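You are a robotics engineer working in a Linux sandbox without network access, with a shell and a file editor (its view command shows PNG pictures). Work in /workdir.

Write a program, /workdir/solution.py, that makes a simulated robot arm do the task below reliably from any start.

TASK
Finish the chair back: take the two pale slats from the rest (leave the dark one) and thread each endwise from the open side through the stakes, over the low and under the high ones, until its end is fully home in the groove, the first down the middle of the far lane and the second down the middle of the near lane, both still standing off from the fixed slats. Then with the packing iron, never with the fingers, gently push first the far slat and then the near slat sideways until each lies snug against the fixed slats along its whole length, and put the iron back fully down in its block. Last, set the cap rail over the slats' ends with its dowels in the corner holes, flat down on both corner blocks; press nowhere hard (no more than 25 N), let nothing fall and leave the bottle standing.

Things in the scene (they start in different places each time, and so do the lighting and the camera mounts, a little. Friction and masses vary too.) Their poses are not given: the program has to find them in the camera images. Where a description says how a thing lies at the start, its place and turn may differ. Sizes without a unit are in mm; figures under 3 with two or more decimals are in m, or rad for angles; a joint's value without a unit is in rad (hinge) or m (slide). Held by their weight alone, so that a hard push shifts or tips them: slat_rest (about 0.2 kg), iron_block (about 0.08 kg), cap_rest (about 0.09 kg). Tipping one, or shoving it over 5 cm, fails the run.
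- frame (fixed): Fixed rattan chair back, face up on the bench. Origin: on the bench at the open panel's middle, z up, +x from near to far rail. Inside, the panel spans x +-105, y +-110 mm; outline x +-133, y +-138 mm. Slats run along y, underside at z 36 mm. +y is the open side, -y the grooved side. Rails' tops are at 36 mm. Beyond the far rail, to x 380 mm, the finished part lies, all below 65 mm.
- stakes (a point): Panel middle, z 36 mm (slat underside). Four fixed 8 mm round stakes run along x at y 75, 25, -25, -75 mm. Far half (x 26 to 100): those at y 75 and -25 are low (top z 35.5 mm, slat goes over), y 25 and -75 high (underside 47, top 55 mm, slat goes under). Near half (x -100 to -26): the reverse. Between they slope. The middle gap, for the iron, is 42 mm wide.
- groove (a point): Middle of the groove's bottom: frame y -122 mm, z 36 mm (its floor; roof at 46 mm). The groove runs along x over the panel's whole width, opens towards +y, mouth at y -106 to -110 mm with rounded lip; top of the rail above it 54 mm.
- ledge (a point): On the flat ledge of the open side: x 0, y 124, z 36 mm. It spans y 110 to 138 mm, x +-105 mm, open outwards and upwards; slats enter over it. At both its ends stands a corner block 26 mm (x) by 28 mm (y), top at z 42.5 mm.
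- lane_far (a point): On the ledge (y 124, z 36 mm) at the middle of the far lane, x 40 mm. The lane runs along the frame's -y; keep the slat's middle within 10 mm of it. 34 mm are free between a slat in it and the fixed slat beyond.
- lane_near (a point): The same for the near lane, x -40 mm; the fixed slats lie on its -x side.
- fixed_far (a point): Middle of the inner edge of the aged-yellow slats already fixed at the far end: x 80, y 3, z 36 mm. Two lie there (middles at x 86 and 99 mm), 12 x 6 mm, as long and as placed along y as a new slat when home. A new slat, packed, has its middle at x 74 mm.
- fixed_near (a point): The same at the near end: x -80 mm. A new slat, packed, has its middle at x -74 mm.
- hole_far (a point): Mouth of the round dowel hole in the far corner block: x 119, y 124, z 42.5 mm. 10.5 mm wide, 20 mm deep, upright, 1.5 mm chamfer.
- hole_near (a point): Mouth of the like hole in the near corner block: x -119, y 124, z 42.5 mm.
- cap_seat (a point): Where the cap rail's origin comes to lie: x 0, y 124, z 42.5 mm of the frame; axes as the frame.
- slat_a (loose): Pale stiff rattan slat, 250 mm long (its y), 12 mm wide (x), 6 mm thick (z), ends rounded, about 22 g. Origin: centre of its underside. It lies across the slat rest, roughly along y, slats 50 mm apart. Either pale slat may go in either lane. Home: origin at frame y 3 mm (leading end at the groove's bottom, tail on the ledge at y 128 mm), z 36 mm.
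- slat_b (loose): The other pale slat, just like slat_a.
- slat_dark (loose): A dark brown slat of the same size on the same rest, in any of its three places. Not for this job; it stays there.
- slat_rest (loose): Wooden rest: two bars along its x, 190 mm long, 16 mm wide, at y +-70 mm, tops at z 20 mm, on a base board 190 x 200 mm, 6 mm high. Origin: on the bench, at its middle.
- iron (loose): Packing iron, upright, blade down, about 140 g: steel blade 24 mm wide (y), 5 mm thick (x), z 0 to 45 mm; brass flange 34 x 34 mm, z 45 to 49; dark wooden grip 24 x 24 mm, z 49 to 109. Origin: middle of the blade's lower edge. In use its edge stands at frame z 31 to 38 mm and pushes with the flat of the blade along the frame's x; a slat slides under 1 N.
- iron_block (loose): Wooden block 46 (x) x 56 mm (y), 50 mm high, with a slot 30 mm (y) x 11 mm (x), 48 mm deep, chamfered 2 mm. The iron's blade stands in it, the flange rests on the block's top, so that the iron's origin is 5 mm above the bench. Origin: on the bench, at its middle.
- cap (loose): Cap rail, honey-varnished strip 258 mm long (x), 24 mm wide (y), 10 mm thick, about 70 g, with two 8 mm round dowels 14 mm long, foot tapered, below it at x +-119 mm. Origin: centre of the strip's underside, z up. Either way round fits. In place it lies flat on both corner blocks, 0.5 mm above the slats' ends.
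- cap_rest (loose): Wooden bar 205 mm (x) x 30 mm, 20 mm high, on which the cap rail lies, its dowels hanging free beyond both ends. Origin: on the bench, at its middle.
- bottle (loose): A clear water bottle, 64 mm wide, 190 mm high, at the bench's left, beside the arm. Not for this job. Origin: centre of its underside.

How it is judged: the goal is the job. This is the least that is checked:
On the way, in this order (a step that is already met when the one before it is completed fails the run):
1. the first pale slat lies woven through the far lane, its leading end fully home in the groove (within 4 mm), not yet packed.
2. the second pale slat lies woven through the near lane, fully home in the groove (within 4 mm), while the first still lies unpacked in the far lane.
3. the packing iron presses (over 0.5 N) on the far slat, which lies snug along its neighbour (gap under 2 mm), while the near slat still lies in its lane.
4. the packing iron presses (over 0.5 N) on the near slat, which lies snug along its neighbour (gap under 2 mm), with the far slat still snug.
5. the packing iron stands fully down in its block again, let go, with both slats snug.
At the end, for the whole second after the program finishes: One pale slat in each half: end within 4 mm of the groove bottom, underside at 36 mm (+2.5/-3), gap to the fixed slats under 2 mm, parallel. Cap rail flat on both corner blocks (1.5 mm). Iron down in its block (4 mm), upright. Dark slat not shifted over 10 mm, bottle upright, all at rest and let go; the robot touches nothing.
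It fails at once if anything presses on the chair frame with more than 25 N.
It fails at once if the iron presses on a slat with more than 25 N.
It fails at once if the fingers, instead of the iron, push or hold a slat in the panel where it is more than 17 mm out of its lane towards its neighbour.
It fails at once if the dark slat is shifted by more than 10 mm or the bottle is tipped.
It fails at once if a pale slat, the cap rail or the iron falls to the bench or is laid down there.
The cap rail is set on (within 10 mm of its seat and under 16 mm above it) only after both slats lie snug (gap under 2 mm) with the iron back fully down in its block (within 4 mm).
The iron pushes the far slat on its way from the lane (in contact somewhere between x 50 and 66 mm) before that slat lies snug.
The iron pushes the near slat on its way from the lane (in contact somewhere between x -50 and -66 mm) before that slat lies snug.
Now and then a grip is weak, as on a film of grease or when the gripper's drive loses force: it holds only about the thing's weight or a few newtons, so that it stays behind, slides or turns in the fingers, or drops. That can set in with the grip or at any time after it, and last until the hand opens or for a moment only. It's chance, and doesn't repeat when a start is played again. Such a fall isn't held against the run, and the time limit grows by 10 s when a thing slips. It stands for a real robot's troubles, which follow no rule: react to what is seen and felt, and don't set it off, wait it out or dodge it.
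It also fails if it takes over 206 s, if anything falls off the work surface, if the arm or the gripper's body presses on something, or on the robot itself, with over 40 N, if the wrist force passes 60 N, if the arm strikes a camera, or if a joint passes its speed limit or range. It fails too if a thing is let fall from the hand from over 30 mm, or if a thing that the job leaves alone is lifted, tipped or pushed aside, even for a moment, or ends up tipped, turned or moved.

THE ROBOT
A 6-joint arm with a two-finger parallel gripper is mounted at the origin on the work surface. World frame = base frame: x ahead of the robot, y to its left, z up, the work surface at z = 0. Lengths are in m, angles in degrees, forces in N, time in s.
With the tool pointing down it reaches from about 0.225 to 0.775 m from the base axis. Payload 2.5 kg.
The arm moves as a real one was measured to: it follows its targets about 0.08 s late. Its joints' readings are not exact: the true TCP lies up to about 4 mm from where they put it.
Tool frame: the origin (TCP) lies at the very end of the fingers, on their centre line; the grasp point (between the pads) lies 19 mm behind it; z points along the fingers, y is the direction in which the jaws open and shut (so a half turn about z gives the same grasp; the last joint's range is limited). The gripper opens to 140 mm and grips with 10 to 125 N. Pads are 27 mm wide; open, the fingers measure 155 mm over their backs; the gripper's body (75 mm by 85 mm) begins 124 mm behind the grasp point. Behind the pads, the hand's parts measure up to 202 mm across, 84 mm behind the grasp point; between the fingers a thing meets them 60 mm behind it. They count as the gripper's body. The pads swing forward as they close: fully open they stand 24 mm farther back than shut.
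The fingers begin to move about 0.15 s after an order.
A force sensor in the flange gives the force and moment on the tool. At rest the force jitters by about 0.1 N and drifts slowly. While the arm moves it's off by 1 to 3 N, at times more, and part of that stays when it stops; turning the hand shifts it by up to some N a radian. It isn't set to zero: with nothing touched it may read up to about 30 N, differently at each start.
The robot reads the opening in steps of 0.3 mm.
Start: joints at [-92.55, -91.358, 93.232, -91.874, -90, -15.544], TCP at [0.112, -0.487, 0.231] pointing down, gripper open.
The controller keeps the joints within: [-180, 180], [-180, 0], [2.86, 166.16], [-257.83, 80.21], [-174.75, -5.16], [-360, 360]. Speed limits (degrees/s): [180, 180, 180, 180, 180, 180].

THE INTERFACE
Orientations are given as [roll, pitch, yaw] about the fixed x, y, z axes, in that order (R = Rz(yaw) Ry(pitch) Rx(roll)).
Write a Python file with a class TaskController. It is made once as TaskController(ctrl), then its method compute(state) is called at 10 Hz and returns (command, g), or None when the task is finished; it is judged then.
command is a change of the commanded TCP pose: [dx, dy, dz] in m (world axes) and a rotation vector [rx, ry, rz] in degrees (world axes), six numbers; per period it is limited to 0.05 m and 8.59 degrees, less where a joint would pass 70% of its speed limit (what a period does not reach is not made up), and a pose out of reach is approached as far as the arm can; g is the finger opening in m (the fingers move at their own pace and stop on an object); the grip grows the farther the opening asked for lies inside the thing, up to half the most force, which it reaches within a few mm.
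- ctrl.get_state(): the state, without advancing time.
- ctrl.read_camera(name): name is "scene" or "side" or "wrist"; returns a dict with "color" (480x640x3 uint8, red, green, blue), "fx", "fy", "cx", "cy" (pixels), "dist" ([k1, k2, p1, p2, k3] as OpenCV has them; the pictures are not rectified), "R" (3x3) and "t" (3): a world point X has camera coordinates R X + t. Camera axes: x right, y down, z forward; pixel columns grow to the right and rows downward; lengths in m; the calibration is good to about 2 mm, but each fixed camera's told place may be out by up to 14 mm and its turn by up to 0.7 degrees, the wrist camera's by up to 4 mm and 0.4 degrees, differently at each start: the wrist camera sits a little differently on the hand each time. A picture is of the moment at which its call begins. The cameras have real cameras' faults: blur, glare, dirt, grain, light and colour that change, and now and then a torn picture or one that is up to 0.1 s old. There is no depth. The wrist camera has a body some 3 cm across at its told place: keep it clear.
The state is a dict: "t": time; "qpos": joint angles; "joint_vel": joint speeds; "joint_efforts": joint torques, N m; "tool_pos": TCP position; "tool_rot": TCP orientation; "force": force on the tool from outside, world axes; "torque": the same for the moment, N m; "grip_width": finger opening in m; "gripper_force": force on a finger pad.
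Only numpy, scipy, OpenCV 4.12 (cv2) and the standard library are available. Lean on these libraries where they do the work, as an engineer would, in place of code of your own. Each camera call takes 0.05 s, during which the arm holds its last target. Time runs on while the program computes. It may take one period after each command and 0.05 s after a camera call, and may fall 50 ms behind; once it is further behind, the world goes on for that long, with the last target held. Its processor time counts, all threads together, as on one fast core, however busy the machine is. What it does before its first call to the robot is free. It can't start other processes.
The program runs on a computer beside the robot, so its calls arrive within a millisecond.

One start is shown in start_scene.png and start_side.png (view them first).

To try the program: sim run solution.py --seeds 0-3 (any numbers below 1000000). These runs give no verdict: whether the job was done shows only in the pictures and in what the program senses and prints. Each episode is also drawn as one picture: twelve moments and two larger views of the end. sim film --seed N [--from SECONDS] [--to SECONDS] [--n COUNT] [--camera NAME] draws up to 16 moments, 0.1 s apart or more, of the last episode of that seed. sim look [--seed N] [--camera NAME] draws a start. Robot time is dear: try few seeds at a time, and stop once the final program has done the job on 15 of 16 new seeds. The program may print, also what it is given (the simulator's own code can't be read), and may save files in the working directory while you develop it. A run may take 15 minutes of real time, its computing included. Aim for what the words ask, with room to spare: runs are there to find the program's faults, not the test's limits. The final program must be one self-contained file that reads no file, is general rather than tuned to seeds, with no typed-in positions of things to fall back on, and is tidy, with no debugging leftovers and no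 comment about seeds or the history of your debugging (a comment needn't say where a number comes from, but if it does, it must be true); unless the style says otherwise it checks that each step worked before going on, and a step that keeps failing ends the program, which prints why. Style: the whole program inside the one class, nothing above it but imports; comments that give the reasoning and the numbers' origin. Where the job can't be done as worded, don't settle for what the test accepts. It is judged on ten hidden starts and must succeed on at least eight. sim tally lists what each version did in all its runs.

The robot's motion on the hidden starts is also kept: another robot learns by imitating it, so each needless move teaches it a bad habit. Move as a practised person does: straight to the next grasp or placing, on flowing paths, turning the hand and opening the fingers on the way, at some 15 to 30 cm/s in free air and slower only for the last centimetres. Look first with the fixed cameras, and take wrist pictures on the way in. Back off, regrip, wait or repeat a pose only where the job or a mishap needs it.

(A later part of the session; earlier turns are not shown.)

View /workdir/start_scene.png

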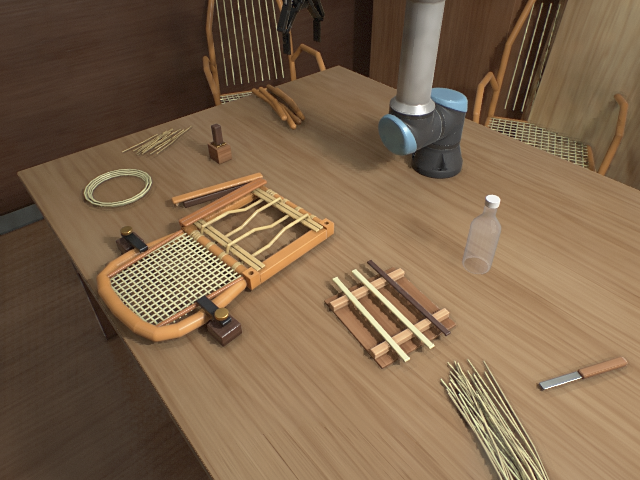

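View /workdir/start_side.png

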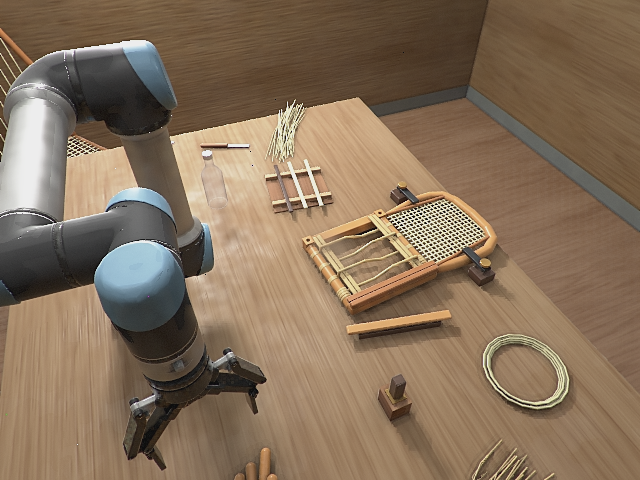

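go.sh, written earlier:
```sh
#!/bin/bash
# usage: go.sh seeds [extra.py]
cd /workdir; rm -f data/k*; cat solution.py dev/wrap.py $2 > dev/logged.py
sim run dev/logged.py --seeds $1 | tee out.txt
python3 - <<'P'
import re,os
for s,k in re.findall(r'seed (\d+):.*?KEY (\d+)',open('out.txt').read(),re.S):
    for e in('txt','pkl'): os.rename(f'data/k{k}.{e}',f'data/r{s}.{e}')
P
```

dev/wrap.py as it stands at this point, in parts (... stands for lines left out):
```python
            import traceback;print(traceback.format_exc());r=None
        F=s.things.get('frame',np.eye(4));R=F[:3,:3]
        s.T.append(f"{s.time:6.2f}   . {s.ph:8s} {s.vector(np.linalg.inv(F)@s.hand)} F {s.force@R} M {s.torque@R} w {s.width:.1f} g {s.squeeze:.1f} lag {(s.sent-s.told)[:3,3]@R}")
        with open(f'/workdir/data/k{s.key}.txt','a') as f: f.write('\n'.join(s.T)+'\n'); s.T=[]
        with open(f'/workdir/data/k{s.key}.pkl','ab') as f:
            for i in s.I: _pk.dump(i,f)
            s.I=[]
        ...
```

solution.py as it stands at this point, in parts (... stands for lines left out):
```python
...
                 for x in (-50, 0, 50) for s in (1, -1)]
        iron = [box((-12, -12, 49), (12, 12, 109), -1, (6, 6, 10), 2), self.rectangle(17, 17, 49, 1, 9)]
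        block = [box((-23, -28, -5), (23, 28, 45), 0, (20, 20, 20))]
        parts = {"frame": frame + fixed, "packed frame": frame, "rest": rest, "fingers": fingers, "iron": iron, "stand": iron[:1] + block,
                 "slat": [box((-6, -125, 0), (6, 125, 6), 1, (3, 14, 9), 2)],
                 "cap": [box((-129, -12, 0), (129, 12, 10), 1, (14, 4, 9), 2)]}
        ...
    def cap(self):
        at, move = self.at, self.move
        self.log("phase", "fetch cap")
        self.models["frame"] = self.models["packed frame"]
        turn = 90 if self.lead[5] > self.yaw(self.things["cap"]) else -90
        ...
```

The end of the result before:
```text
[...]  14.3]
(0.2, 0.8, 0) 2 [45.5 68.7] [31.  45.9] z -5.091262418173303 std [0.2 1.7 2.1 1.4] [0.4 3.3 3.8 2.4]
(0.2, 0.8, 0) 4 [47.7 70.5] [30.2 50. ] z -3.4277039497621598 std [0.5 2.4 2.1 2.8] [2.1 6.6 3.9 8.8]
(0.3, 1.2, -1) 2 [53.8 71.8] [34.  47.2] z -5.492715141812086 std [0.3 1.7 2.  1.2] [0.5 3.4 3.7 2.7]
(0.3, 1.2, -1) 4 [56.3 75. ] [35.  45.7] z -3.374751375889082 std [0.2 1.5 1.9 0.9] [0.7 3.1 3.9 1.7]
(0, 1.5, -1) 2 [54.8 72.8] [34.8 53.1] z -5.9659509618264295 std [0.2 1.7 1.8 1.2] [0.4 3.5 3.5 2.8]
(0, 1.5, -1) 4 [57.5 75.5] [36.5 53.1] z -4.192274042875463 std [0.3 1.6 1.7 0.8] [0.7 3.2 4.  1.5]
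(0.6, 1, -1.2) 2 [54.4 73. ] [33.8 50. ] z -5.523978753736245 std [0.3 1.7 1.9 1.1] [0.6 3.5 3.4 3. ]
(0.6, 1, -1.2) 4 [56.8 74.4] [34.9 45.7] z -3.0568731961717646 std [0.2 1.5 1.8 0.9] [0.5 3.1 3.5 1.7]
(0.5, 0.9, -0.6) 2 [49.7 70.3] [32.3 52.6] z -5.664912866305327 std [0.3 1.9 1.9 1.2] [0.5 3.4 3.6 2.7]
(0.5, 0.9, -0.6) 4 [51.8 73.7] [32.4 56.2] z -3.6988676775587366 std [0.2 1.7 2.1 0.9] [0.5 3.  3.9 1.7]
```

```bash
cd /workdir; cat > solution.py <<'E'
from collections import deque
from types import SimpleNamespace

import cv2
import numpy as np
from scipy.linalg import block_diag
from scipy.ndimage import gaussian_filter1d
from scipy.spatial.transform import Rotation


class TaskController:
    """Weaves two slats into the chair back, packs them with the iron and sets the cap rail on.

    Things are found by fitting their edges, built from the sizes in the task, to the pictures: roughly
    with the fixed cameras, then finely with the wrist camera on the way in. One Kalman filter holds their
    poses together with the errors of the joint readings and of the camera's mount, because the stakes
    leave a slat under 3 mm of play either way. Every placing ends by touch.

    The job is one generator that yields once per control period. Units are mm, degrees, N and s.
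    "Hand" is the tool frame turned upright: origin at the fingertips, z up, jaws along x, camera at -y.
    """

    DT = 0.1
    FAST, TURN = 280, 70                        # free-air speeds, mm/s and degrees/s
    TOUCH = 5                                   # the arm was measured at up to 20 N/mm: 10 N per period
    SMOOTH = np.array([1, 2, 3, 2, 1]) / 9      # rounds the path's corners and ramps its speed
    FLIP = np.array([[0, -1, 0], [-1, 0, 0], [0, 0, -1.0]])     # tool axes to hand axes
    # Denavit-Hartenberg d, a, alpha of a UR5e; they reproduce the told tool pose to within 1 mm.
    LINKS = ((162.5, 0, 90), (0, -425, 0), (0, -392.2, 0), (133.3, 0, 90), (99.7, 0, -90), (99.6, 0, 0))
    THINGS = ("frame", "far slat", "near slat", "iron", "cap")

    class Mishap(Exception):
        """A step went wrong in a way that may be put right."""

    class Failure(Exception):
        """The job cannot go on."""

    def __init__(self, ctrl):
        cv2.setNumThreads(1)
        self.ctrl = ctrl
        self.models = self.build_models()
        # The filter's state: 6 joint offsets, 6 for the camera mount, 6 for each thing. The offsets start
        # from what the filter found for this arm in trial runs, the mount's doubt from the stated limits.
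        self.offsets, self.mount, self.things = np.array([0, 0.3, -0.15, -0.3, 0, 1.7]), np.eye(4), {}
        self.doubt = self.spread(0.1, 0.2, 0.2, 0.25, 0.25, 1.0, 2.5, 2.5, 2.5, 0.2, 0.2, 0.25, *[0] * 30)
        self.opening, self.held = 140, None
        self.watching, self.pictured = (), 0.0
        self.job = self.run()

    def compute(self, state):
        self.sense(state)
        try:
            next(self.job)
        except StopIteration:
            return None
        except self.Failure as why:
            print(f"{self.time:.1f} s: giving up: {why}")
            return None
        self.trail.append(self.vector(self.lead @ np.linalg.inv(self.hand) @ self.told))
        before, self.sent = self.sent, self.matrix(self.SMOOTH @ np.unwrap(self.trail, period=360, axis=0))
        step = self.difference(self.sent, before)
        return [*step[:3] / 1000, *step[3:]], self.opening / 1000

    def sense(self, state):
        self.time, self.force = state["t"], np.array(state["force"])
        self.joints, self.speeds = np.array(state["qpos"]), np.array(state["joint_vel"])
        self.width, self.squeeze = 1000 * state["grip_width"], state["gripper_force"]
        self.told = self.matrix([*1000 * np.array(state["tool_pos"]), *state["tool_rot"]])
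        self.told[:3, :3] = self.told[:3, :3] @ self.FLIP

    # ---------------------------------------------------------------- the job

    def run(self):
        self.sent = self.told
        self.survey()
        self.calibrate_mount()
        self.halt()
        # The way to the slats bends over the frame: that measures it and keeps the hand from the bottle.
        self.opening = 44
        yield from self.move(self.at("frame", -150, -150, 190))
        self.watching = ("frame", "far slat")
        yield from self.move(self.at("frame", -40, 20, 160))
        yield from self.persist(self.weave, self.recover_slat, "far slat", 40)
        yield from self.persist(self.weave, self.recover_slat, "near slat", -40)
        self.unpacked = [1, -1]
        yield from self.persist(self.pack, self.recover_iron)
        yield from self.persist(self.fit_cap, self.recover_cap)
        yield from self.settle()
        print(f"{self.time:.1f} s: the chair back is finished")

    def persist(self, step, recover, *what):
        """Do a step; after a mishap put things right and try again. Recovery may find the step done."""
        for attempt in range(5):
            try:
                if not (attempt and (yield from recover(*what))):
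                    yield from step(*what)
                return
            except self.Mishap as mishap:
                reason, self.watching = mishap, ()
                print(f"{self.time:.1f} s: {reason}")
                if self.held:
                    self.held.minded = False
        raise self.Failure(f"{reason}, at the fifth try")

    def weave(self, name, lane):
        """Take a slat by its tail and thread it down a lane until it is felt to be home."""
        # Held 25 mm from the tail, the pads are still 10 mm short of the first stake when the slat is
        # home, so one grip does the whole length. The fingertips stay just above its underside.
        begun = self.in_lane(name, lane)
        if not begun:
            self.opening, self.watching = 44, ("frame", name)
            yield from self.move(self.at(name, 0, 20, 90))
        yield from self.take(name, self.pose(0, 100, 1.2 if begun else 0.7), 12, 30)
        if begun:
            yield from self.move(self.at(name, z=2), 20)
        else:
            yield from self.move(self.level(self.things[name], 52), 130)
            yield from self.move(self.at("frame", lane, 262, 50), 220)
        # An underside at 38 mm is midway between the stakes (35.5 to 41) and in the groove (36 to 40).
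        # The nose reaches the groove's lip at y 19, so the slat slows there.
        self.watching = ("frame",)
        blocked = self.resists((0, -1, 0), 5)
        for y, speed in ((232, 100), (24, 100), (13, 20)):
            if (yield from self.move(self.at("frame", lane, y, 38.2), speed, blocked)):
                raise self.Mishap(f"the {name} caught on its way in")
        self.watching = ()
        bottomed = self.resists((0, -1, 0), 2.5)
        yield from self.move(self.at("frame", lane, 6.5, 37), 14, bottomed)
        felt = yield from self.move(self.at("frame", lane, -2, 36.7), self.TOUCH + 1, bottomed)
        if not felt or self.in_frame(self.carried())[1] > 6.5:
            raise self.Mishap(f"the {name} was not felt to reach the bottom of the groove")
        yield from self.release(30)
        yield from self.move(self.level(self.hand, 75), 180)

    def pack(self):
        """Push the slats that are still in their lanes against the fixed ones, then put the iron back."""
        self.opening, self.watching = 60, ("iron",)
        yield from self.move(self.at("iron", z=150))
        yield from self.take("iron", self.pose(z=66), 24, 58)
        self.homes["iron"] = self.things["iron"]
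        if self.unpacked:
            # The blade travels 15 mm above the highest part of the chair and works in the middle gap.
            yield from self.move(self.at("iron", z=85), 200)
            yield from self.move(self.at("frame", 10 * self.unpacked[0], 0, 88))
            yield from self.move(self.at("frame", 10 * self.unpacked[0], 0, 34), 130)
        while self.unpacked:
            side = self.unpacked[0]
            # A snug slat's edge is at x 68, so the middle of the 5 mm blade should stop at 65.5.
            yield from self.move(self.at("frame", side * 26, 0, 34), 120)
            stuck = yield from self.move(self.at("frame", side * 61.5, 0, 34), 45, self.resists((side, 0, 0), 6))
            felt = stuck or (yield from self.move(self.at("frame", side * 71, 0, 34), self.TOUCH + 2,
                                                  self.resists((side, 0, 0), 3)))
            if not felt or abs(side * self.in_frame(self.carried())[0] - 65.5) > 2.5:
                raise self.Mishap(f"the {'far' if side > 0 else 'near'} slat was not felt to lie snug")
            self.unpacked.pop(0)
            self.models["frame"] = self.models["packed frame"]
        yield from self.stow_iron()

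    def stow_iron(self, margin=2):
        """Stand the held iron in its block, creeping `margin` mm before the slot's mouth and the stop."""
        home = self.homes["iron"]
        x, y, z = self.in_frame(self.carried())[:3]
        if abs(y) < 100 and z < 50:
            yield from self.move(self.at("frame", 0.85 * x, y, 40), 80)
        if np.linalg.norm((self.carried() - home)[:2, 3]) > 25:
            yield from self.move(self.level(self.carried(), 90), 180)
            yield from self.move(self.at(home, z=82))
        for height, speed in ((50 + margin, 100), (43 - margin, 15), (1 + margin, 80), (-margin, self.TOUCH + 1)):
            if height < (self.carried() - home)[2, 3]:
                self.held.minded &= height > 40
                if (yield from self.move(self.at(home, z=height), speed, self.resists((0, 0, -1), 2 + speed / 25))):
                    break
        short = (self.carried() - home)[2, 3]
        if short > 30:
            raise self.Mishap("the iron's blade missed the slot")
        yield from self.release(50)
        yield from self.move(self.level(self.hand, 140), 220)
        if abs(short) > margin:
            raise self.Mishap("the iron was not felt to stand fully down")

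    def fit_cap(self):
        """Carry the cap rail over and let its dowels down into the corner holes."""
        cap, iron = self.things["cap"], self.homes["iron"][:3, 3]
        # Held at its middle, unless the iron stands so close there that the knuckles would brush it.
        along, across, _ = self.apply(np.linalg.inv(cap), iron)
        aside = along - np.copysign(45, along) if abs(along) < 45 and abs(across) < 90 else 0
        grip = self.pose(aside, 0, 1.8, 90 if self.difference(self.hand, cap)[5] > 0 else -90)
        self.opening = 50
        yield from self.move(lambda: self.things["cap"] @ grip @ self.pose(z=115))
        yield from self.take("cap", grip, 24, 30)
        self.homes["cap"] = self.things["cap"]
        yield from self.carry_cap(self.at("frame", 0, 124, 42.5))
        # The dowels meet the holes with the rail at z 56.5, and it is seated at 42.5.
        yield from self.move(self.at("frame", 0, 124, 60), 70)
        self.watching = ()
        for z, speed, limit in ((53, 8, 4), (45, 20, 4), (40, self.TOUCH - 1, 3)):
            if (yield from self.move(self.at("frame", 0, 124, z), speed, self.resists((0, 0, -1), limit))):
                break
            self.held.minded = False
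        short = self.in_frame(self.carried())[2] - 42.5
        if short > 9:
            raise self.Mishap("the cap rail's dowels missed their holes")
        yield from self.release(40)
        yield from self.move(self.level(self.hand, 110), 180)
        if abs(short) > 1.3:
            raise self.Mishap("the cap rail was not felt to lie flat")

    def carry_cap(self, place):
        """Take the held cap rail to above a place: over the chair, and over the iron if that is in the way."""
        start = self.carried()
        gap = self.difference(place(), start)
        irons = [self.apply(np.linalg.inv(self.nudged(start, share * gap)), self.homes["iron"][:3, 3])[:2]
                 for share in np.linspace(0, 1, 30)]
        over_iron = np.any(np.all(np.abs(irons) < (175, 55), axis=1))
        yield from self.move(self.level(start, 152 if over_iron else 94), 220)
        self.watching = ("frame",)
        if over_iron:
            yield from self.move(self.level(self.nudged(start, gap * (0.6 if gap[1] > 100 else 1)), 148))
        yield from self.move(lambda: self.level(place(), 88)())

    def take(self, name, grip, size, hover):
        """Come down on a thing `size` mm wide from `hover` mm above the grip (a hand pose in its frame)."""
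        def above(height):
            return lambda: self.things[name] @ grip @ self.pose(z=height)

        self.watching = (name,)
        yield from self.move(above(hover), 130)
        for _ in range(20):
            if self.sure_of(name):
                break
            yield from self.tick()
        else:
            raise self.Mishap(f"the {name} is not seen where it should be")
        bumped = self.resists((0, 0, -1), 7)
        yield from self.move(above(12), 80, bumped)
        self.opening, self.watching = size + 13, ()
        if (yield from self.move(above(0), 40, bumped)):
            raise self.Mishap(f"the fingers met something on the way down to the {name}")
        yield from self.settle()
        self.observe(self.wrist_picture(), name)
        self.opening = 0.75 * size
        for _ in range(8):
            before = self.squeeze
            yield from self.tick()
            if before > 0 and abs(self.squeeze - before) < 1:
                break
        if self.squeeze < 15 or abs(self.width - size + 2) > 2:
            raise self.Mishap(f"no firm grip on the {name}")
        # Closing centres and squares the thing; what is left is its place in the plane of the pads.
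        slide = self.vector(np.linalg.inv(self.hand) @ above(0)()) * (0, 1, 1, 1, 0, 0)
        hold = self.matrix(slide) @ np.linalg.inv(grip)
        self.things[name] = self.hand @ hold
        self.held = SimpleNamespace(name=name, hold=hold, looks=hold, squeeze=self.squeeze, minded=True)
        self.held.looks = self.look_in_hand(self.wrist_picture()).pose

    def release(self, opening):
        self.things[self.held.name] = self.carried()
        self.opening, self.held = opening, None
        yield from self.wait(2)

    # ---------------------------------------------------------------- mishaps

    def recover_slat(self, name, lane):
        """Get the slat to lie flat again, in its lane or on the rest: only so is a new grip level."""
        self.halt()
        yield from self.wait(2)
        if self.still_held():
            y = self.in_frame(self.carried())[1]
            # With its nose well over the ledge it is laid down and slid on until it cannot tip out.
            inside = y < 240
            if inside:
                yield from self.move(self.at("frame", lane, y + 3, 36.7), 10)
                inside = y < 105 or not (yield from self.move(self.at("frame", lane, 105, 36.7), 30,
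                                                              self.resists((0, -1, 0), 4)))
            if not inside:
                yield from self.rest_slat(name)
            yield from self.settle()
        postures = [(z, pitch, 0) for z, pitch in ((0, 0), (20, 0), (27, 0), (36, 0), (45, 0), (15, 7), (25, 10),
                                                   (15, -7), (25, -4), (35, -5), (30, -12))]
        yield from self.find(name, 26, postures, range(-30, 31, 2))
        if self.in_lane(name, lane):
            self.lay_flat(name, 36)
        elif not self.lay_flat(name, 20):
            self.opening = 30
            yield from self.take(name, self.pose(0, 100, 2), 12, 30)
            yield from self.rest_slat(name)
            yield from self.release(26)
            self.lay_flat(name, 20)

    def rest_slat(self, name):
        """Lay the held slat back on the rest, which is done without crossing the dark one in case it droops."""
        x, y = self.in_frame(self.carried())[:2]
        if y < 250 and abs(x) < 80:
            yield from self.move(self.level(self.carried(), 38, flat=True), 30)
            yield from self.move(self.at("frame", x, 250, 38), 80, self.resists((0, 1, 0), 8))
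        place, dark = self.homes[name], self.homes["dark slat"]
        here, there = ((np.linalg.inv(dark) @ pose)[0, 3] for pose in (self.carried(), place))
        if here * there < 0:
            place = dark @ self.pose(np.copysign(30, here))
        ahead = (np.linalg.inv(place) @ self.carried())[1, 3]
        yield from self.move(self.level(self.carried(), 65, flat=True), 100)
        yield from self.move(self.at(place, 0, ahead, 45), 150)
        yield from self.move(self.at(place, z=40), 150)
        yield from self.move(self.at(place, z=1), 50, self.resists((0, 0, -1), 8))
        yield from self.settle()

    def recover_iron(self):
        """Stand the iron in its block again, which sets it straight for a new grip."""
        yield from self.stop()
        if self.still_held():
            if np.linalg.norm((self.carried() - self.homes["iron"])[:3, 3] - (0, 0, 45)) < 15:
                yield from self.move(self.level(self.carried(), 70), 80)
            self.measure_hold()
            yield from self.stow_iron(margin=8)
            self.believe("iron", self.homes["iron"], 3, 4)
        else:
            yield from self.find("iron", 60, [(5, 0, 0)], range(-40, 41, 10))
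        return not self.unpacked

    def recover_cap(self):
        """Get the cap rail flat on its rest again, unless it is seen to have dropped into its seat."""
        yield from self.stop()
        if self.still_held():
            self.measure_hold()
            yield from self.rest_cap()
            return False
        yield from self.find("cap", 50, [(20, 0, 0), (42.5, 0, 0)], range(-30, 31, 2))
        return np.all(np.abs(self.in_frame(self.things["cap"])[:3] - (0, 124, 42.5)) < 2.5)

    def rest_cap(self):
        home = self.homes["cap"]
        if np.linalg.norm((self.carried() - home)[:2, 3]) > 25:
            yield from self.carry_cap(self.at(home))
        self.watching = ()
        yield from self.move(self.at(home, z=9), 120, self.resists((0, 0, -1), 6))
        yield from self.move(self.at(home, z=-2), 8, self.resists((0, 0, -1), 3))
        yield from self.release(50)
        self.believe("cap", home, 4, 2)

    def still_held(self):
        """Whether the fingers still rest on the thing, however weakly, instead of having closed past it."""
        return self.held is not None and (self.squeeze > 0.5 or self.width > self.opening + 1)

    def measure_hold(self):
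        """Correct the hold by how far the thing is seen to have moved in the fingers."""
        seen = self.look_in_hand(self.wrist_picture(), widely=True).pose
        self.held.hold = seen @ np.linalg.inv(self.held.looks) @ self.held.hold
        self.held.looks = seen

    def find(self, name, opening, postures, turns):
        """Let go and look for a lost thing from two sides. A posture is (height, turn about x, about y)."""
        last = self.carried() if self.held else self.things[name]
        self.opening, self.held = opening, None
        yield from self.wait(2)
        yield from self.move(self.level(self.hand, 150), 200)
        self.opening = 110
        x, y, _, _, _, yaw = self.vector(last)
        over, views = self.pose(x, y, 190, self.vector(self.hand)[5]), []
        for side in (-25, 65):
            yield from self.move(self.at(over, side, 50))
            yield from self.wait(5)
            views.append(self.wrist_picture())
        others = [self.things["frame"] @ self.pose(side * 92) for side in (1, -1)]
        others += [self.things[other] for other in ("far slat", "near slat") if other != name]
        taken = [(pose, (14, 125)) for pose in others if "slat" in name]
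        pose, score = max((self.search(views, name, self.matrix([x, y, *posture, yaw]), 120, turns, 3, taken)
                           for posture in postures), key=lambda match: match[1])
        if score < 0.3:
            raise self.Failure(f"the {name} is lost")
        doubt = self.turned(pose, self.spread(5, 5, 6, *((3, 0.1) if "slat" in name else (0.1, 1)), 2))
        for view in views + views:
            found = self.fit(view, name, pose, doubt + self.spread(0.3, 0.3, 0.3, 0, 0, 0))
            pose, doubt = found.pose, found.doubt
        self.believe(name, pose, 1.5, 1)

    def in_lane(self, name, lane):
        x, y, z, pitch, _, yaw = self.in_frame(self.things[name])
        return abs(x - lane) < 14 and y < 135 and abs(z - 36) < 4 and abs(pitch) < 2 and abs(yaw) < 5

    def lay_flat(self, name, height):
        """If the thing was seen about level at this height, take it to lie exactly so."""
        x, y, z, pitch, roll, yaw = self.vector(self.things[name])
        flat = abs(z - height) < 4 and max(abs(pitch), abs(roll)) < 2
        if flat:
            self.believe(name, self.pose(x, y, height, yaw), 2.5, 1)
        return flat

    # ----------------------------------------------------------------- motion
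    # A lead pose runs along straight lines and the command follows it through the SMOOTH filter, so one
    # move flows into the next. Goals are functions, so that they follow the pictures taken on the way.

    def move(self, goal, speed=FAST, until=None):
        """Bring the held thing, or else the hand, to the goal. Returns True if `until` stopped it."""
        while True:
            if until and until():
                self.halt()
                return True
            gap = self.difference(goal() @ np.linalg.inv(self.held.hold) if self.held else goal(), self.lead)
            periods = round(max(np.linalg.norm(gap[:3]) / speed, np.linalg.norm(gap[3:]) / self.TURN) / self.DT)
            self.lead = self.nudged(self.lead, gap / max(periods, 1))
            yield from self.tick()
            if periods <= 1:
                return False

    def tick(self):
        """Let one period pass, minding the grip. Pictures are spaced out, as each holds the arm for 0.05 s."""
        held = self.held
        minded = held and held.minded
        if minded and self.squeeze < 0.92 * held.squeeze:       # a sound grip keeps its force within 2 %
            raise self.Mishap(f"the grip on the {held.name} weakened")
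        if self.time - self.pictured > (0.33 if self.watching else 0.6 if minded else np.inf):
            view = self.wrist_picture()
            if minded and self.look_in_hand(view).moved and self.look_in_hand(self.wrist_picture()).moved:
                raise self.Mishap(f"the {held.name} moved in the fingers")
            if held:
                self.hide(view, self.apply(self.carried(), self.models[held.name].edges[:, :3]), 10)
            for name in self.watching:
                self.observe(view, name)
        yield

    def wait(self, periods):
        for _ in range(periods):
            yield from self.tick()

    def settle(self):
        yield from self.wait(len(self.SMOOTH) - 1)

    def stop(self):
        """Come to rest smoothly, so as not to shake a loosely held thing out of the fingers."""
        self.lead = self.hand
        yield from self.wait(3)

    def halt(self):
        """Stop dead where the arm is, dropping what it still lags behind its command."""
        self.lead = self.hand
        self.trail = deque([self.vector(self.told)] * len(self.SMOOTH), len(self.SMOOTH))

    def resists(self, direction, limit):
        """A test for a force against a direction of the frame. The sensor's zero wanders, so it is taken now."""
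        zero, axis = self.force, self.things["frame"][:3, :3] @ direction
        return lambda: (zero - self.force) @ axis > limit

    def at(self, base, x=0.0, y=0.0, z=0.0):
        """A goal in the frame of a pose or of a named thing."""
        return lambda: (self.things[base] if isinstance(base, str) else base) @ self.pose(x, y, z)

    def level(self, pose, height, flat=False):
        """A goal straight above or below a pose."""
        goal = self.pose(*pose[:3, 3], self.vector(pose)[5]) if flat else pose.copy()
        goal[2, 3] = height
        return lambda: goal

    def carried(self):
        return self.hand @ self.held.hold

    def in_frame(self, pose):
        return self.vector(np.linalg.inv(self.things["frame"]) @ pose)

    # ------------------------------------------------------------- estimation

    def survey(self):
        """Find everything roughly with the fixed cameras."""
        def best(what, least, *search):
            pose, score = self.search(*search)
            if score < least:
                raise self.Failure(f"the fixed cameras do not show the {what}")
            return pose

        views = [self.picture(camera) for camera in ("scene", "side")]
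        frames = []
        for view in views:      # over all the bench that the arm reaches ahead of it
            rough = best("frame", 0.35, [view], "frame", self.pose(500), (275, 560), range(-24, 25, 3))
            frames.append(self.fit(view, "frame", rough, self.spread(5, 5, 0, 0, 0, 3), (3, 2)).pose)
        # The two cameras disagree by up to 3 cm; shifted to agree on the frame, they can be read together.
        frame = self.nudged(frames[0], self.difference(frames[1], frames[0]) / 2)
        for view, seen in zip(views, frames):
            view.projection = view.projection @ seen @ np.linalg.inv(frame)
        # The slats wait on the frame's open side, the cap rail and the iron on the other.
        chair, reach = (frame @ self.pose(120), (280, 160)), (280, 220)
        rest = best("slat rest", 0.3, views, "rest", frame @ self.pose(0, 380), reach, range(-39, 40, 3), 3, [chair])
        cap = best("cap rail", 0.3, views, "cap", frame @ self.pose(0, -380, 20), reach, range(-44, 45, 2), 3, [chair])
        iron = best("iron", 0.15, views, "iron in block", frame @ self.pose(0, -380, 5), reach, range(-40, 41, 10), 3,
                    [chair, (cap, (140, 55))])
        # The slat model is brighter than its ground, so the dark slat is the one that matches it worst.
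        places = [rest @ self.pose(x, 0, 20) for x in (50, 0, -50)]
        slats = [self.search(views[:1], "far slat", place, 20, range(-6, 7), 2) for place in places]
        dark = int(np.argmin([score for _, score in slats]))
        # The one nearer the far lane goes first, so that it is not carried across the other.
        pale = sorted((pose for n, (pose, _) in enumerate(slats) if n != dark),
                      key=lambda pose: abs((np.linalg.inv(frame) @ pose)[0, 3] - 40))
        self.homes = {"far slat": pale[0], "near slat": pale[1], "dark slat": places[dark], "iron": iron, "cap": cap}
        self.believe("frame", frame, 10, 0.5)
        for name in ("far slat", "near slat", "cap"):
            self.believe(name, self.homes[name], 10, 1.5)
        # The iron's turn hardly shows from afar; its grip is square, so the nearest to no turn is taken.
        self.believe("iron", self.pose(*iron[:3, 3]), 15, 18)

    def calibrate_mount(self):
        """The open fingers show how the wrist camera sits on the hand."""
        for _ in range(4):
            rows = np.zeros((6, len(self.doubt)))
            rows[:, 6:12] = -self.sensitivity(self.hand[:3, 3])[:, 6:]
            expected = rows @ self.doubt @ rows.T + self.spread(0.2, 0.3, 0.5, 0.3, 0.3, 0.08)
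            found = self.fit(self.picture("wrist"), "fingers", self.hand, expected, (14, 6, 3, 3))
            if found.support > 0.6:
                self.absorb(rows, expected, found)
                return
        raise self.Failure("the wrist camera does not show the fingers")

    def observe(self, view, name):
        """Fit a thing in a wrist picture and, if the fit is credible, learn from it."""
        guess = self.things[name]
        points = self.visible(view, name, guess)[0]
        if len(points) < 18:
            return
        if name != "frame":     # later pictures of a loose thing are closer and steadier: let them prevail
            self.doubt[self.slot(name), self.slot(name)] += self.spread(0.5, 0.5, 0, 0, 0, 0.25)
        rows = self.relative(name)
        # Beside the filter's doubt: the picture may be late, and shading tilts the fit about what is seen.
        late = rows[:, :6] @ self.speeds * 0.03
        about = np.eye(6)
        about[:3, 3:] = np.cross(np.radians(np.eye(3)), guess[:3, 3] - points.mean(0)).T
        expected = (rows @ self.doubt @ rows.T + np.outer(late, late)
                    + about @ self.spread(0.3, 0.3, 4 if name == "iron" else 0.8, 1.5, 1.5, 0.1) @ about.T)
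        start, sigma = guess, np.sqrt(np.diag(expected))
        if max(sigma[:2]) > 2:      # slats and stakes repeat every 50 mm, so never search half as far
            reach = min(3 * max(sigma[:2]), 45 if name in ("iron", "cap") else 24)
            start, _ = self.search([view], name, guess, reach, np.linspace(-2.4, 2.4, 9) * sigma[5], 2)
        found = self.fit(view, name, guess, expected, start=start)
        surprise = found.shift @ np.linalg.solve(expected, found.shift)
        if found.support > 0.58 and found.count >= 16 and surprise < 25:
            self.absorb(rows, expected, found)

    def absorb(self, rows, expected, found):
        """Kalman update from a fit that was made with `expected` as its prior."""
        gain = self.doubt @ rows.T @ np.linalg.inv(expected)
        change = gain @ found.shift
        self.doubt -= gain @ (expected - found.doubt) @ gain.T
        self.offsets += change[:6]
        self.mount = self.nudged(self.mount, change[6:12])
        for name, pose in self.things.items():
            self.things[name] = self.nudged(pose, change[self.slot(name)])

    def look_in_hand(self, view, widely=False):
        """The held thing's pose in the hand as it looks now. It can only slide and turn between the pads."""
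        held, hand = self.held, self.hand
        before = hand @ held.looks
        about = np.eye(6)
        about[:3, 3:] = np.cross(np.radians(np.eye(3)), (before - hand)[:3, 3]).T
        doubt = about @ self.turned(hand, self.spread(0.2, 3, 4, 5, 0.05, 0.1)) @ about.T
        slides = [(y, z, pitch) for y in (0, -5, 5) for z in (0, -8, -20) for pitch in (0, -8, 8, -16, 16)]
        found = max((self.fit(view, held.name, hand @ self.matrix([0, *slide, 0, 0]) @ held.looks, doubt)
                     for slide in (slides if widely else slides[:1])), key=lambda fit: fit.count)
        _, pixels, _, normals, _ = pieces = self.visible(view, held.name, before)
        moves = np.sum((self.project(view, self.apply(found.pose @ np.linalg.inv(before), pieces[0])) - pixels) * normals, 1)
        return SimpleNamespace(pose=np.linalg.inv(hand) @ found.pose, px=np.abs(moves).max(), found=found,
                               moved=found.support > 0.6 and np.abs(moves).max() > 30)

    def believe(self, name, pose, shift, turn):
        """Start a thing afresh in the filter: it lies at a known height, its place and turn in doubt."""
        slot = self.slot(name)
        self.things[name] = pose
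        self.doubt[slot, :] = self.doubt[:, slot] = 0
        self.doubt[slot, slot] = self.spread(shift, shift, 0.2, 0.05, 0.05, turn)

    def sure_of(self, name):
        """Whether the thing's place across the jaws is known well enough to bring the fingers down."""
        across = self.hand[:3, 0] @ self.relative(name)[:3]
        return across @ self.doubt @ across < 1.2 ** 2

    def slot(self, name):
        start = 12 + 6 * self.THINGS.index(name)
        return slice(start, start + 6)

    def relative(self, name):
        """How each number of the filter's state moves a thing as the wrist camera sees it."""
        rows = np.zeros((6, len(self.doubt)))
        rows[:, :12], rows[:, self.slot(name)] = -self.sensitivity(self.things[name][:3, 3]), np.eye(6)
        return rows

    def sensitivity(self, point):
        """How a point fixed to the wrist camera moves and turns with each joint offset and mount error."""
        def turning(axis, origin):
            return [*np.cross(np.radians(axis), point - origin), *axis]

        hand = self.hand
        return np.array([turning(link[:3, 2], link[:3, 3]) for link in self.chain(self.joints)[:6]]
                        + [[*axis, 0, 0, 0] for axis in hand[:3, :3].T]
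                        + [turning(axis, hand[:3, 3]) for axis in hand[:3, :3].T]).T

    def chain(self, joints):
        links = [self.pose(yaw=180)]
        for angle, (rise, length, twist) in zip(joints, self.LINKS):
            links.append(links[-1] @ self.pose(z=rise, yaw=angle) @ self.matrix([length, 0, 0, twist, 0, 0]))
        return links

    @property
    def hand(self):
        """The hand's pose, corrected for the joints' offsets."""
        return self.chain(self.joints + self.offsets)[-1] @ np.linalg.inv(self.chain(self.joints)[-1]) @ self.told

    # ----------------------------------------------------------------- vision

    def picture(self, camera):
        """A rectified picture, its projection, and a mask of the part that is free to be used."""
        raw = self.ctrl.read_camera(camera)
        lens = np.array([[raw["fx"], 0, raw["cx"]], [0, raw["fy"], raw["cy"]], [0, 0, 1]])
        place = np.linalg.inv(np.vstack([np.column_stack([raw["R"], 1000 * np.array(raw["t"])]), [0, 0, 0, 1]]))
        if camera == "wrist":
            place = self.hand @ self.mount @ np.linalg.inv(self.told) @ place
        image = cv2.undistort(raw["color"], lens, np.array(raw["dist"], float))
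        free = np.zeros(image.shape[:2], np.uint8)
        free[6:-6, 6:-6] = 1
        return SimpleNamespace(image=image, free=free, projection=lens @ np.linalg.inv(place)[:3],
                               eye=place[:3, 3], focal=raw["fx"])

    def wrist_picture(self):
        """A wrist picture with the hand masked out; the links' sizes are read off such pictures."""
        view, hand, half = self.picture("wrist"), self.hand, self.width / 2
        self.pictured = self.time
        tip = 24 * (half / 70) ** 2.5
        pad = [(x, y, z) for x in (half - 1, half + 10) for y in (-15, 16) for z in (tip, tip + 70)]
        link = [(x, y, z) for y in (-18, 18) for x, z in ((half + 5, tip + 66), (half + 33, tip + 70), (6, 165), (66, 165))]
        for part in (pad, link):
            for side in (1, -1):
                self.hide(view, self.apply(hand, np.multiply(part, (side, 1, 1))))
        view.free[445:] = 0
        return view

    def hide(self, view, points, margin=0):
        hull = cv2.convexHull(np.int32(self.project(view, points)))
        cv2.fillConvexPoly(view.free, hull, 0)
        cv2.polylines(view.free, [hull], True, 0, 2 * margin + 1)

    @staticmethod
    def project(view, points):
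        image = points @ view.projection[:, :3].T + view.projection[:, 3]
        return image[..., :2] / image[..., 2:]

    def outline(self, view, name, pose):
        """A model's edge pieces that face this view: points, pixels, half pieces, outward normals, tones."""
        model, turn = self.models[name], pose[:3, :3].T
        rows = model.edges
        point = self.apply(pose, rows[:, :3])
        half, first, second = rows[:, 3:6] @ turn, rows[:, 6:9] @ turn, rows[:, 9:12] @ turn
        ray = point - view.eye
        out = np.cross(half, ray)
        out *= (np.sign(np.sum(out * (first + second), 1)) / (np.linalg.norm(out, axis=1) + 1e-9))[:, None]
        point = point + out * rows[:, 12:13]
        pixel = self.project(view, point)
        along = self.project(view, point + half) - pixel
        length = np.linalg.norm(along, axis=1)
        normal = along[:, ::-1] * (1, -1) / (length[:, None] + 1e-9)
        normal *= np.sign(np.sum(normal * (self.project(view, point + out) - pixel), 1))[:, None]
        keep = (np.sum(first * ray, 1) * np.sum(second * ray, 1) <= 0) & (length > 0.3)
        eye = self.apply(np.linalg.inv(pose), view.eye)
        for solid in model.solids:      # pieces behind the thing's own body, but not that body's own
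            cuts = (np.array(solid)[:, None] - eye) / (rows[:, :3] - eye + 1e-9)
            enter, leave = cuts.min(0).max(1), cuts.max(0).min(1)
            keep &= (enter > leave) | (leave > 1)
        return point[keep], pixel[keep], along[keep], normal[keep], rows[keep, 13]

    def visible(self, view, name, pose):
        pieces = self.outline(view, name, pose)
        column, row = np.clip(np.rint(pieces[1]), 0, np.array(view.free.shape[::-1]) - 1).astype(int).T
        return [part[view.free[row, column] > 0] for part in pieces]

    def slopes(self, view, name, blur):
        """The picture's gradient, squashed so that a faint edge and a glaring one count nearly alike."""
        grey = cv2.transform(view.image.astype(np.float32), self.models[name].colour)
        grey = cv2.log(cv2.GaussianBlur(np.maximum(grey, 0) + 15, (0, 0), blur))
        gx, gy = (cv2.Sobel(grey, cv2.CV_32F, *order, scale=blur / 8) for order in ((1, 0), (0, 1)))
        scale = view.free / (cv2.magnitude(gx, gy) + 0.03)
        return gx * scale, gy * scale

    def search(self, views, name, centre, reach, turns, cell=3, taken=()):
        """The best pose on a grid of shifts and turns about `centre`, and its score from 0 to 1.

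        The gradients are mapped onto level planes, where shifting the model only shifts an array.
        `taken` lists (pose, half sizes) of areas in which the thing's origin cannot lie.
        """
        middle = centre[:3, 3]
        slopes = [self.slopes(view, name, max(0.8, 0.6 * cell * view.focal / np.linalg.norm(middle - view.eye)))
                  for view in views]
        nx, ny = (np.broadcast_to(reach, 2) / cell).astype(int)
        rim = int(np.linalg.norm(self.models[name].edges[:, :3], axis=1).max() / cell) + 4
        corner, size = middle[:2] - cell * np.array([nx + rim, ny + rim]), (2 * (nx + rim) + 1, 2 * (ny + rim) + 1)
        places = np.dstack(np.meshgrid(np.arange(-nx, nx + 1), np.arange(-ny, ny + 1))) * cell + middle[:2]
        weight = np.full(places.shape[:2], 1 / len(views), np.float32)
        for pose, half in taken:
            weight[np.all(np.abs((places - pose[:2, 3]) @ pose[:2, :2]) < half, axis=-1)] = 0
        layers, best = {}, (centre, -1.0)
        for turn in turns:
            pose = self.nudged(centre, [0, 0, 0, 0, 0, turn])
            score = np.zeros_like(weight)
            for n, view in enumerate(views):
                points, _, _, normals, tones = self.outline(view, name, pose)
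                cells = np.rint((points - (*middle[:2], 0)) / (cell, cell, 2)).astype(int) + (rim, rim, 0)
                for (i, j, k), (a, b), tone in zip(cells.tolist(), (normals / len(tones)).tolist(), tones.tolist()):
                    if (n, k) not in layers:
                        plane = view.projection @ [[cell, 0, corner[0]], [0, cell, corner[1]], [0, 0, 2 * k], [0, 0, 1]]
                        layers[n, k] = [cv2.warpPerspective(g, np.linalg.inv(plane), size) for g in slopes[n]]
                    gx, gy = (g[j:j + 2 * ny + 1, i:i + 2 * nx + 1] for g in layers[n, k])
                    rise = cv2.addWeighted(gx, a, gy, b, 0)
                    score += -tone * rise if tone else np.abs(rise)
            _, top, _, (i, j) = cv2.minMaxLoc(score * weight)
            if top > best[1]:
                pose[:2, 3] = places[j, i]
                best = (pose, top)
        return best

    def fit(self, view, name, guess, doubt, reaches=(7, 4, 3), start=None):
        """Pull a model's edges onto the picture's by robust least squares, with a prior about `guess`.

        A seventh unknown takes up the pixel or so by which glare widens everything bright.
        """
        grey = cv2.transform(np.square(view.image, dtype=np.float32), self.models[name].colour / 255)
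        prior = np.linalg.inv(block_diag(doubt, 0.5) + 1e-8 * np.eye(7))
        pose = guess if start is None else start
        for reach in reaches:
            point, pixel, along, normal, tone = self.visible(view, name, pose)
            if len(point) < 8:
                return SimpleNamespace(pose=guess, shift=np.zeros(6), doubt=doubt, support=0.0, count=0)
            offset, trust = self.nearest_edges(grey, pixel, along, normal, tone, reach)
            moves = [*np.eye(3), *(np.cross(np.radians(axis), point - pose[:3, 3]) for axis in np.eye(3))]
            slope = np.column_stack([np.sum((self.project(view, point + 0.01 * move) - pixel) * normal, 1) / 0.01
                                     for move in moves] + [tone])
            pull, step = prior @ [*self.difference(pose, guess), 0], np.zeros(7)
            for scale in (reach, 2, 1, 0.7, 0.7):
                weight = trust / (1 + ((offset - slope @ step) / scale) ** 2) / 0.7 ** 2
                information = slope.T @ (slope * weight[:, None]) + prior
                step = np.linalg.solve(information, slope.T @ (weight * offset) - pull)
            pose = self.nudged(pose, step)
        good = (np.abs(offset - slope @ step) < 1.2) & (trust > 0.15)
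        return SimpleNamespace(pose=pose, shift=self.difference(pose, guess), support=good.mean(), count=good.sum(),
                               doubt=np.linalg.inv(information)[:6, :6])

    @staticmethod
    def nearest_edges(grey, pixel, along, normal, tone, reach):
        """For each piece, how many pixels outward the picture's edge lies, and how clear it is (0 to 1)."""
        steps = np.arange(-reach - 3, reach + 3.1, 0.5)
        comb = (pixel[:, None, None] + np.linspace(-0.8, 0.8, 5)[:, None, None] * along[:, None, None]
                + steps[:, None] * normal[:, None, None]).astype(np.float32)
        profile = cv2.remap(grey, comb.reshape(len(pixel), -1, 2), None, cv2.INTER_LINEAR,
                            borderMode=cv2.BORDER_REPLICATE).reshape(comb.shape[:3]).mean(1)
        rise = gaussian_filter1d(profile, 2, order=1) / (np.abs(profile).mean(1, keepdims=True) + 5)
        rise = np.where(tone[:, None] != 0, -tone[:, None] * rise, np.abs(rise))
        steps, left, mid, right = steps[6:-6], rise[:, 5:-7], rise[:, 6:-6], rise[:, 7:-5]
        peaks = np.where((mid > left) & (mid >= right), mid, 0) * np.exp(-0.5 * (steps / reach) ** 2)
        top = np.arange(len(pixel)), peaks.argmax(1)
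        between = 0.25 * (right[top] - left[top]) / np.maximum(2 * mid[top] - left[top] - right[top], 1e-6)
        return steps[top[1]] + between, np.clip((peaks[top] - 0.005) / 0.02, 0, 1)

    # ----------------------------------------------------------------- models
    # A model is a table of short edge pieces. Columns: middle (3), half the piece (3), the normals of the
    # two faces that meet there (3 + 3; the second is zero for an edge that always shows), the radius it is
    # rounded with, and its tone: +1 brighter than what lies around it, -1 darker, 0 either.

    def build_models(self):
        def model(parts, colour=(0.2, 0.8, 0), solids=()):
            return SimpleNamespace(edges=np.vstack(parts), colour=np.float32([colour]), solids=solids)

        edge, box = self.edge, self.box
        frame, fixed, rest, fingers, flange = [], [], [], [], []
        for s in (1, -1):
            for i, y in enumerate((75, 25, -25, -75)):
                z = 31.5 if (i % 2 == 0) == (s > 0) else 51
                frame += [edge((s * 28, y, z), (s * 76, y, z), (0, side, 0), 1, 16, 4) for side in (1, -1)]
            frame += [edge((s * 133, 112, 42.5), (s * 133, 136, 42.5), (s, 0, 0), 0, 12),
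                      edge((s * 109, 138, 42.5), (s * 131, 138, 42.5), (0, 1, 0), 0, 12)]
            for angle in range(0, 360, 30):
                hole = self.pose(s * 119, 124, 41, angle)
                frame.append(edge(*self.apply(hole, [(5.25, -1, 0), (5.25, 1, 0)]), hole[:3, 0], -1, 2))
            fixed += [edge((s * 83, start, 39), (s * 83, end, 39), (-s, 0, 0), 1, 16, 3)
                      for start, end in ((-102, -84), (-66, -34), (-16, 16), (34, 66), (84, 108))]
            rest += [edge((x + s * 6, -110, 26), (x + s * 6, 110, 26), (s, 0, 0), 0, 24) for x in (-50, 0, 50)]
            rest.append(box((-95, s * 70 - 8, 19), (95, s * 70 + 8, 20), 1, (16, 8, 9)))
            fingers += [edge((s * 70, -12, 23.5), (s * 70, 12, 23.5), (-s, 0, -1), -1, 3),
                        edge((s * 71.5, -13.5, 23.5), (s * 76, -13.5, 23.5), (0, -1, -1), -1, 1.5),
                        edge((s * 77.5, -13.5, 27), (s * 77.5, -13.5, 72), (s, -1, 0), -1, 6),
                        edge((s * 70, 13.5, 27), (s * 70, 13.5, 60), (-s, 1, 0), -1, 6)]
            flange += [edge((-17, s * 17, 49), (17, s * 17, 49), (0, s, 0), 1, 7),
                       edge((s * 17, -17, 49), (s * 17, 17, 49), (s, 0, 0), 1, 7)]
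        handle = (-12, -12, 49), (12, 12, 109)
        grip = box(*handle, -1, (4, 5, 10), 4)
        slat = model([box((-6, -125, 0), (6, 125, 6), 1, (2, 13, 9), 2)], (0, 0.6, 0.4))
        # Colours weigh red, green and blue so that the thing stands out from the brown bench: the honey rail
        # and the brass flange are yellower than it, the iron's grip is greyer.
        return {"frame": model(frame + fixed), "packed frame": model(frame), "rest": model(rest),
                "far slat": slat, "near slat": slat, "fingers": model(fingers, (0.5, 0.4, 0.1)),
                "iron": model([grip] + flange, (0.1, 1.4, -1), [handle]),
                "iron in block": model([grip, box((-23, -28, -5), (23, 28, 45), 0, (20, 20, 20))], (0.7, 0.3, 0)),
                "cap": model([box((-129, -12, 0), (129, 12, 10), 1, (14, 4, 9), 2)], (0.6, 0.9, -0.5))}

    @staticmethod
    def edge(start, end, normal, tone, step, radius=0.0, other=(0, 0, 0)):
        start, end = np.array(start, float), np.array(end, float)
        count = max(1, round(np.linalg.norm(end - start) / step))
        half = (end - start) / (2 * count)
        return np.array([[*(start + (2 * i + 1) * half), *half, *normal, *other, radius, tone] for i in range(count)])

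    def box(self, low, high, tone, steps, radius=0.0):
        """All twelve edges of a box; those that form its outline are picked for each view."""
        low, high = np.array(low, float) + radius, np.array(high, float) - radius
        axes, rows = np.eye(3), []
        for i, j, k in ((0, 1, 2), (1, 2, 0), (2, 0, 1)):
            for sj, sk in ((1, 1), (1, -1), (-1, 1), (-1, -1)):
                start = np.where(sj * axes[j] + sk * axes[k] > 0, high, low)
                rows.append(self.edge(start, start + axes[i] * (high - low), sj * axes[j], tone, steps[i], radius,
                                      sk * axes[k]))
        return np.vstack(rows)

    # ------------------------------------------------------------------ poses
    # A pose is a 4x4 matrix, a vector its place and Euler angles, a shift a move and a rotation vector.

    @staticmethod
    def pose(x=0.0, y=0.0, z=0.0, yaw=0.0):
        c, s = np.cos(np.radians(yaw)), np.sin(np.radians(yaw))
        return np.array([[c, -s, 0, x], [s, c, 0, y], [0, 0, 1, z], [0, 0, 0, 1.0]])

    @staticmethod
    def matrix(vector):
        pose = np.eye(4)
        pose[:3, 3], pose[:3, :3] = vector[:3], Rotation.from_euler("xyz", vector[3:], degrees=True).as_matrix()
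        return pose

    @staticmethod
    def vector(pose):
        return np.array([*pose[:3, 3], *Rotation.from_matrix(pose[:3, :3]).as_euler("xyz", degrees=True)])

    @staticmethod
    def nudged(pose, shift):
        moved = pose.copy()
        moved[:3, 3] += shift[:3]
        moved[:3, :3] = Rotation.from_rotvec(shift[3:6], degrees=True).as_matrix() @ pose[:3, :3]
        return moved

    @staticmethod
    def difference(pose, base):
        turn = Rotation.from_matrix(pose[:3, :3] @ base[:3, :3].T)
        return np.array([*(pose - base)[:3, 3], *turn.as_rotvec(degrees=True)])

    @staticmethod
    def apply(pose, points):
        return np.asarray(points, float) @ pose[:3, :3].T + pose[:3, 3]

    @staticmethod
    def spread(*sigmas):
        return np.diag(np.square(sigmas, dtype=float))

    @staticmethod
    def turned(pose, doubt):
        """A shift's covariance, given along a pose's axes, along the world's."""
        axes = block_diag(pose[:3, :3], pose[:3, :3])
        return axes @ doubt @ axes.T
E
cd dev; cat > wrap.py <<'E'

import pickle as _pk, sys as _sys
_Base=TaskController
class TaskController(_Base):
    def __init__(s,c):
        s.T=[];s.I=[];s.key=None;s.ph='';np.set_printoptions(precision=2,suppress=True,linewidth=200);super().__init__(c)
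    def picture(s,cam):
        v=super().picture(cam)
        if s.key is None: s.key=int(abs(v.eye[0])*1e4)%1000000; print('KEY',s.key)
        return v
    def note(s,t): s.T.append(f"{s.time:6.2f} {t}")
    def shot(s,view,name,pose,good,tag=''):
        im=view.image.copy(); im[view.free==0]=im[view.free==0]*.7
        _,px,al,_,_=s.outline(view,name,pose)
        for p,d in zip(px,al): cv2.line(im,tuple(np.int32((p-d*.5)*16)),tuple(np.int32((p+d*.5)*16)),(0,255,0) if good else (0,0,255),1,cv2.LINE_AA,4)
        cv2.putText(im,f'{s.time:.1f} {name} {tag}',(10,30),0,1,(0,0,255),2)
        s.I.append((s.time,name+tag,cv2.imencode('.jpg',im,[1,80])[1],(cv2.imencode('.jpg',view.image,[1,93,cv2.IMWRITE_JPEG_SAMPLING_FACTOR,cv2.IMWRITE_JPEG_SAMPLING_FACTOR_444])[1],cv2.imencode('.png',view.free)[1],view.projection,view.eye,view.focal),pose,s.hand))
    def fit(s,*a,**k): s.lf=super().fit(*a,**k); return s.lf
    def absorb(s,*a): s.ab=True; super().absorb(*a)
    def search(s,views,name,*a,**k):
        r=super().search(views,name,*a,**k); s.lv=views
        if _sys._getframe(1).f_code.co_name!='observe': s.note(f'search {name} {r[1]:.2f} {s.vector(r[0])}')
        return r
    def observe(s,view,name):
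        s.lf=None;s.ab=False;super().observe(view,name);f=s.lf
        if f: s.note(f"obs {name} {'ok ' if s.ab else 'BAD'} sup {f.support:.2f} n {f.count} shift {f.shift} pose {s.vector(f.pose)[[0,1,2,5]]}"); s.shot(view,name,f.pose,s.ab)
    def look_in_hand(s,view,**k):
        r=super().look_in_hand(view,**k); f=s.fit(view,s.held.name,s.hand@r.pose,s.spread(*[.01]*6),(3,))
        s.note(f"inhand {s.held.name} {k} px {r.px:.1f} sup {f.support:.2f} n {f.count} {s.vector(r.pose@np.linalg.inv(s.held.looks))}"); s.shot(view,s.held.name,s.hand@r.pose,True,' hand'); return r
    def find(s,name,*a,**k):
        try: return (yield from super().find(name,*a,**k))
        finally:
            s.note(f'found {name} {s.in_frame(s.things[name])}')
            for v in s.lv: s.shot(v,name,s.things[name],True,' find')
    def move(s,*a,**k):
        f=_sys._getframe(1); s.ph=f'{f.f_code.co_name}:{f.f_lineno}'
        r=yield from super().move(*a,**k)
        if r: s.note(f"touch {s.ph} {s.in_frame(s.carried() if s.held else s.hand)}")
        return r
    def release(s,o):
        print(f'  rel {s.held.name}',s.in_frame(s.carried())); yield from super().release(o)
    def inject(s,r): return r
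    def compute(s,st):
        try: r=super().compute(st)
        except Exception:
            import traceback;print(traceback.format_exc());r=None
        if r: r=s.inject(r)
        F=s.things.get('frame',np.eye(4));R=F[:3,:3]
        s.T.append(f"{s.time:6.2f}   . {s.ph:8s} {s.vector(np.linalg.inv(F)@s.hand).round(1)} F {(s.force@R).round(1)} w {s.width:.1f} g {s.squeeze:.1f}")
        with open(f'/workdir/data/k{s.key}.txt','a') as f: f.write('\n'.join(s.T)+'\n'); s.T=[]
        try:
          with open(f'/workdir/data/k{s.key}.pkl','ab') as f:
            for i in s.I:
                if f.tell()<6e7: _pk.dump(i,f)
        except OSError: pass
        s.I=[]
        if r is None: print('offsets',s.offsets,'mount',s.vector(s.mount))
        return r
E
time ./go.sh 9-12; grep -h "touch" ../data/r{9,10,11,12}.txt; grep -h inhand ../data/r{9,10}.txt
```

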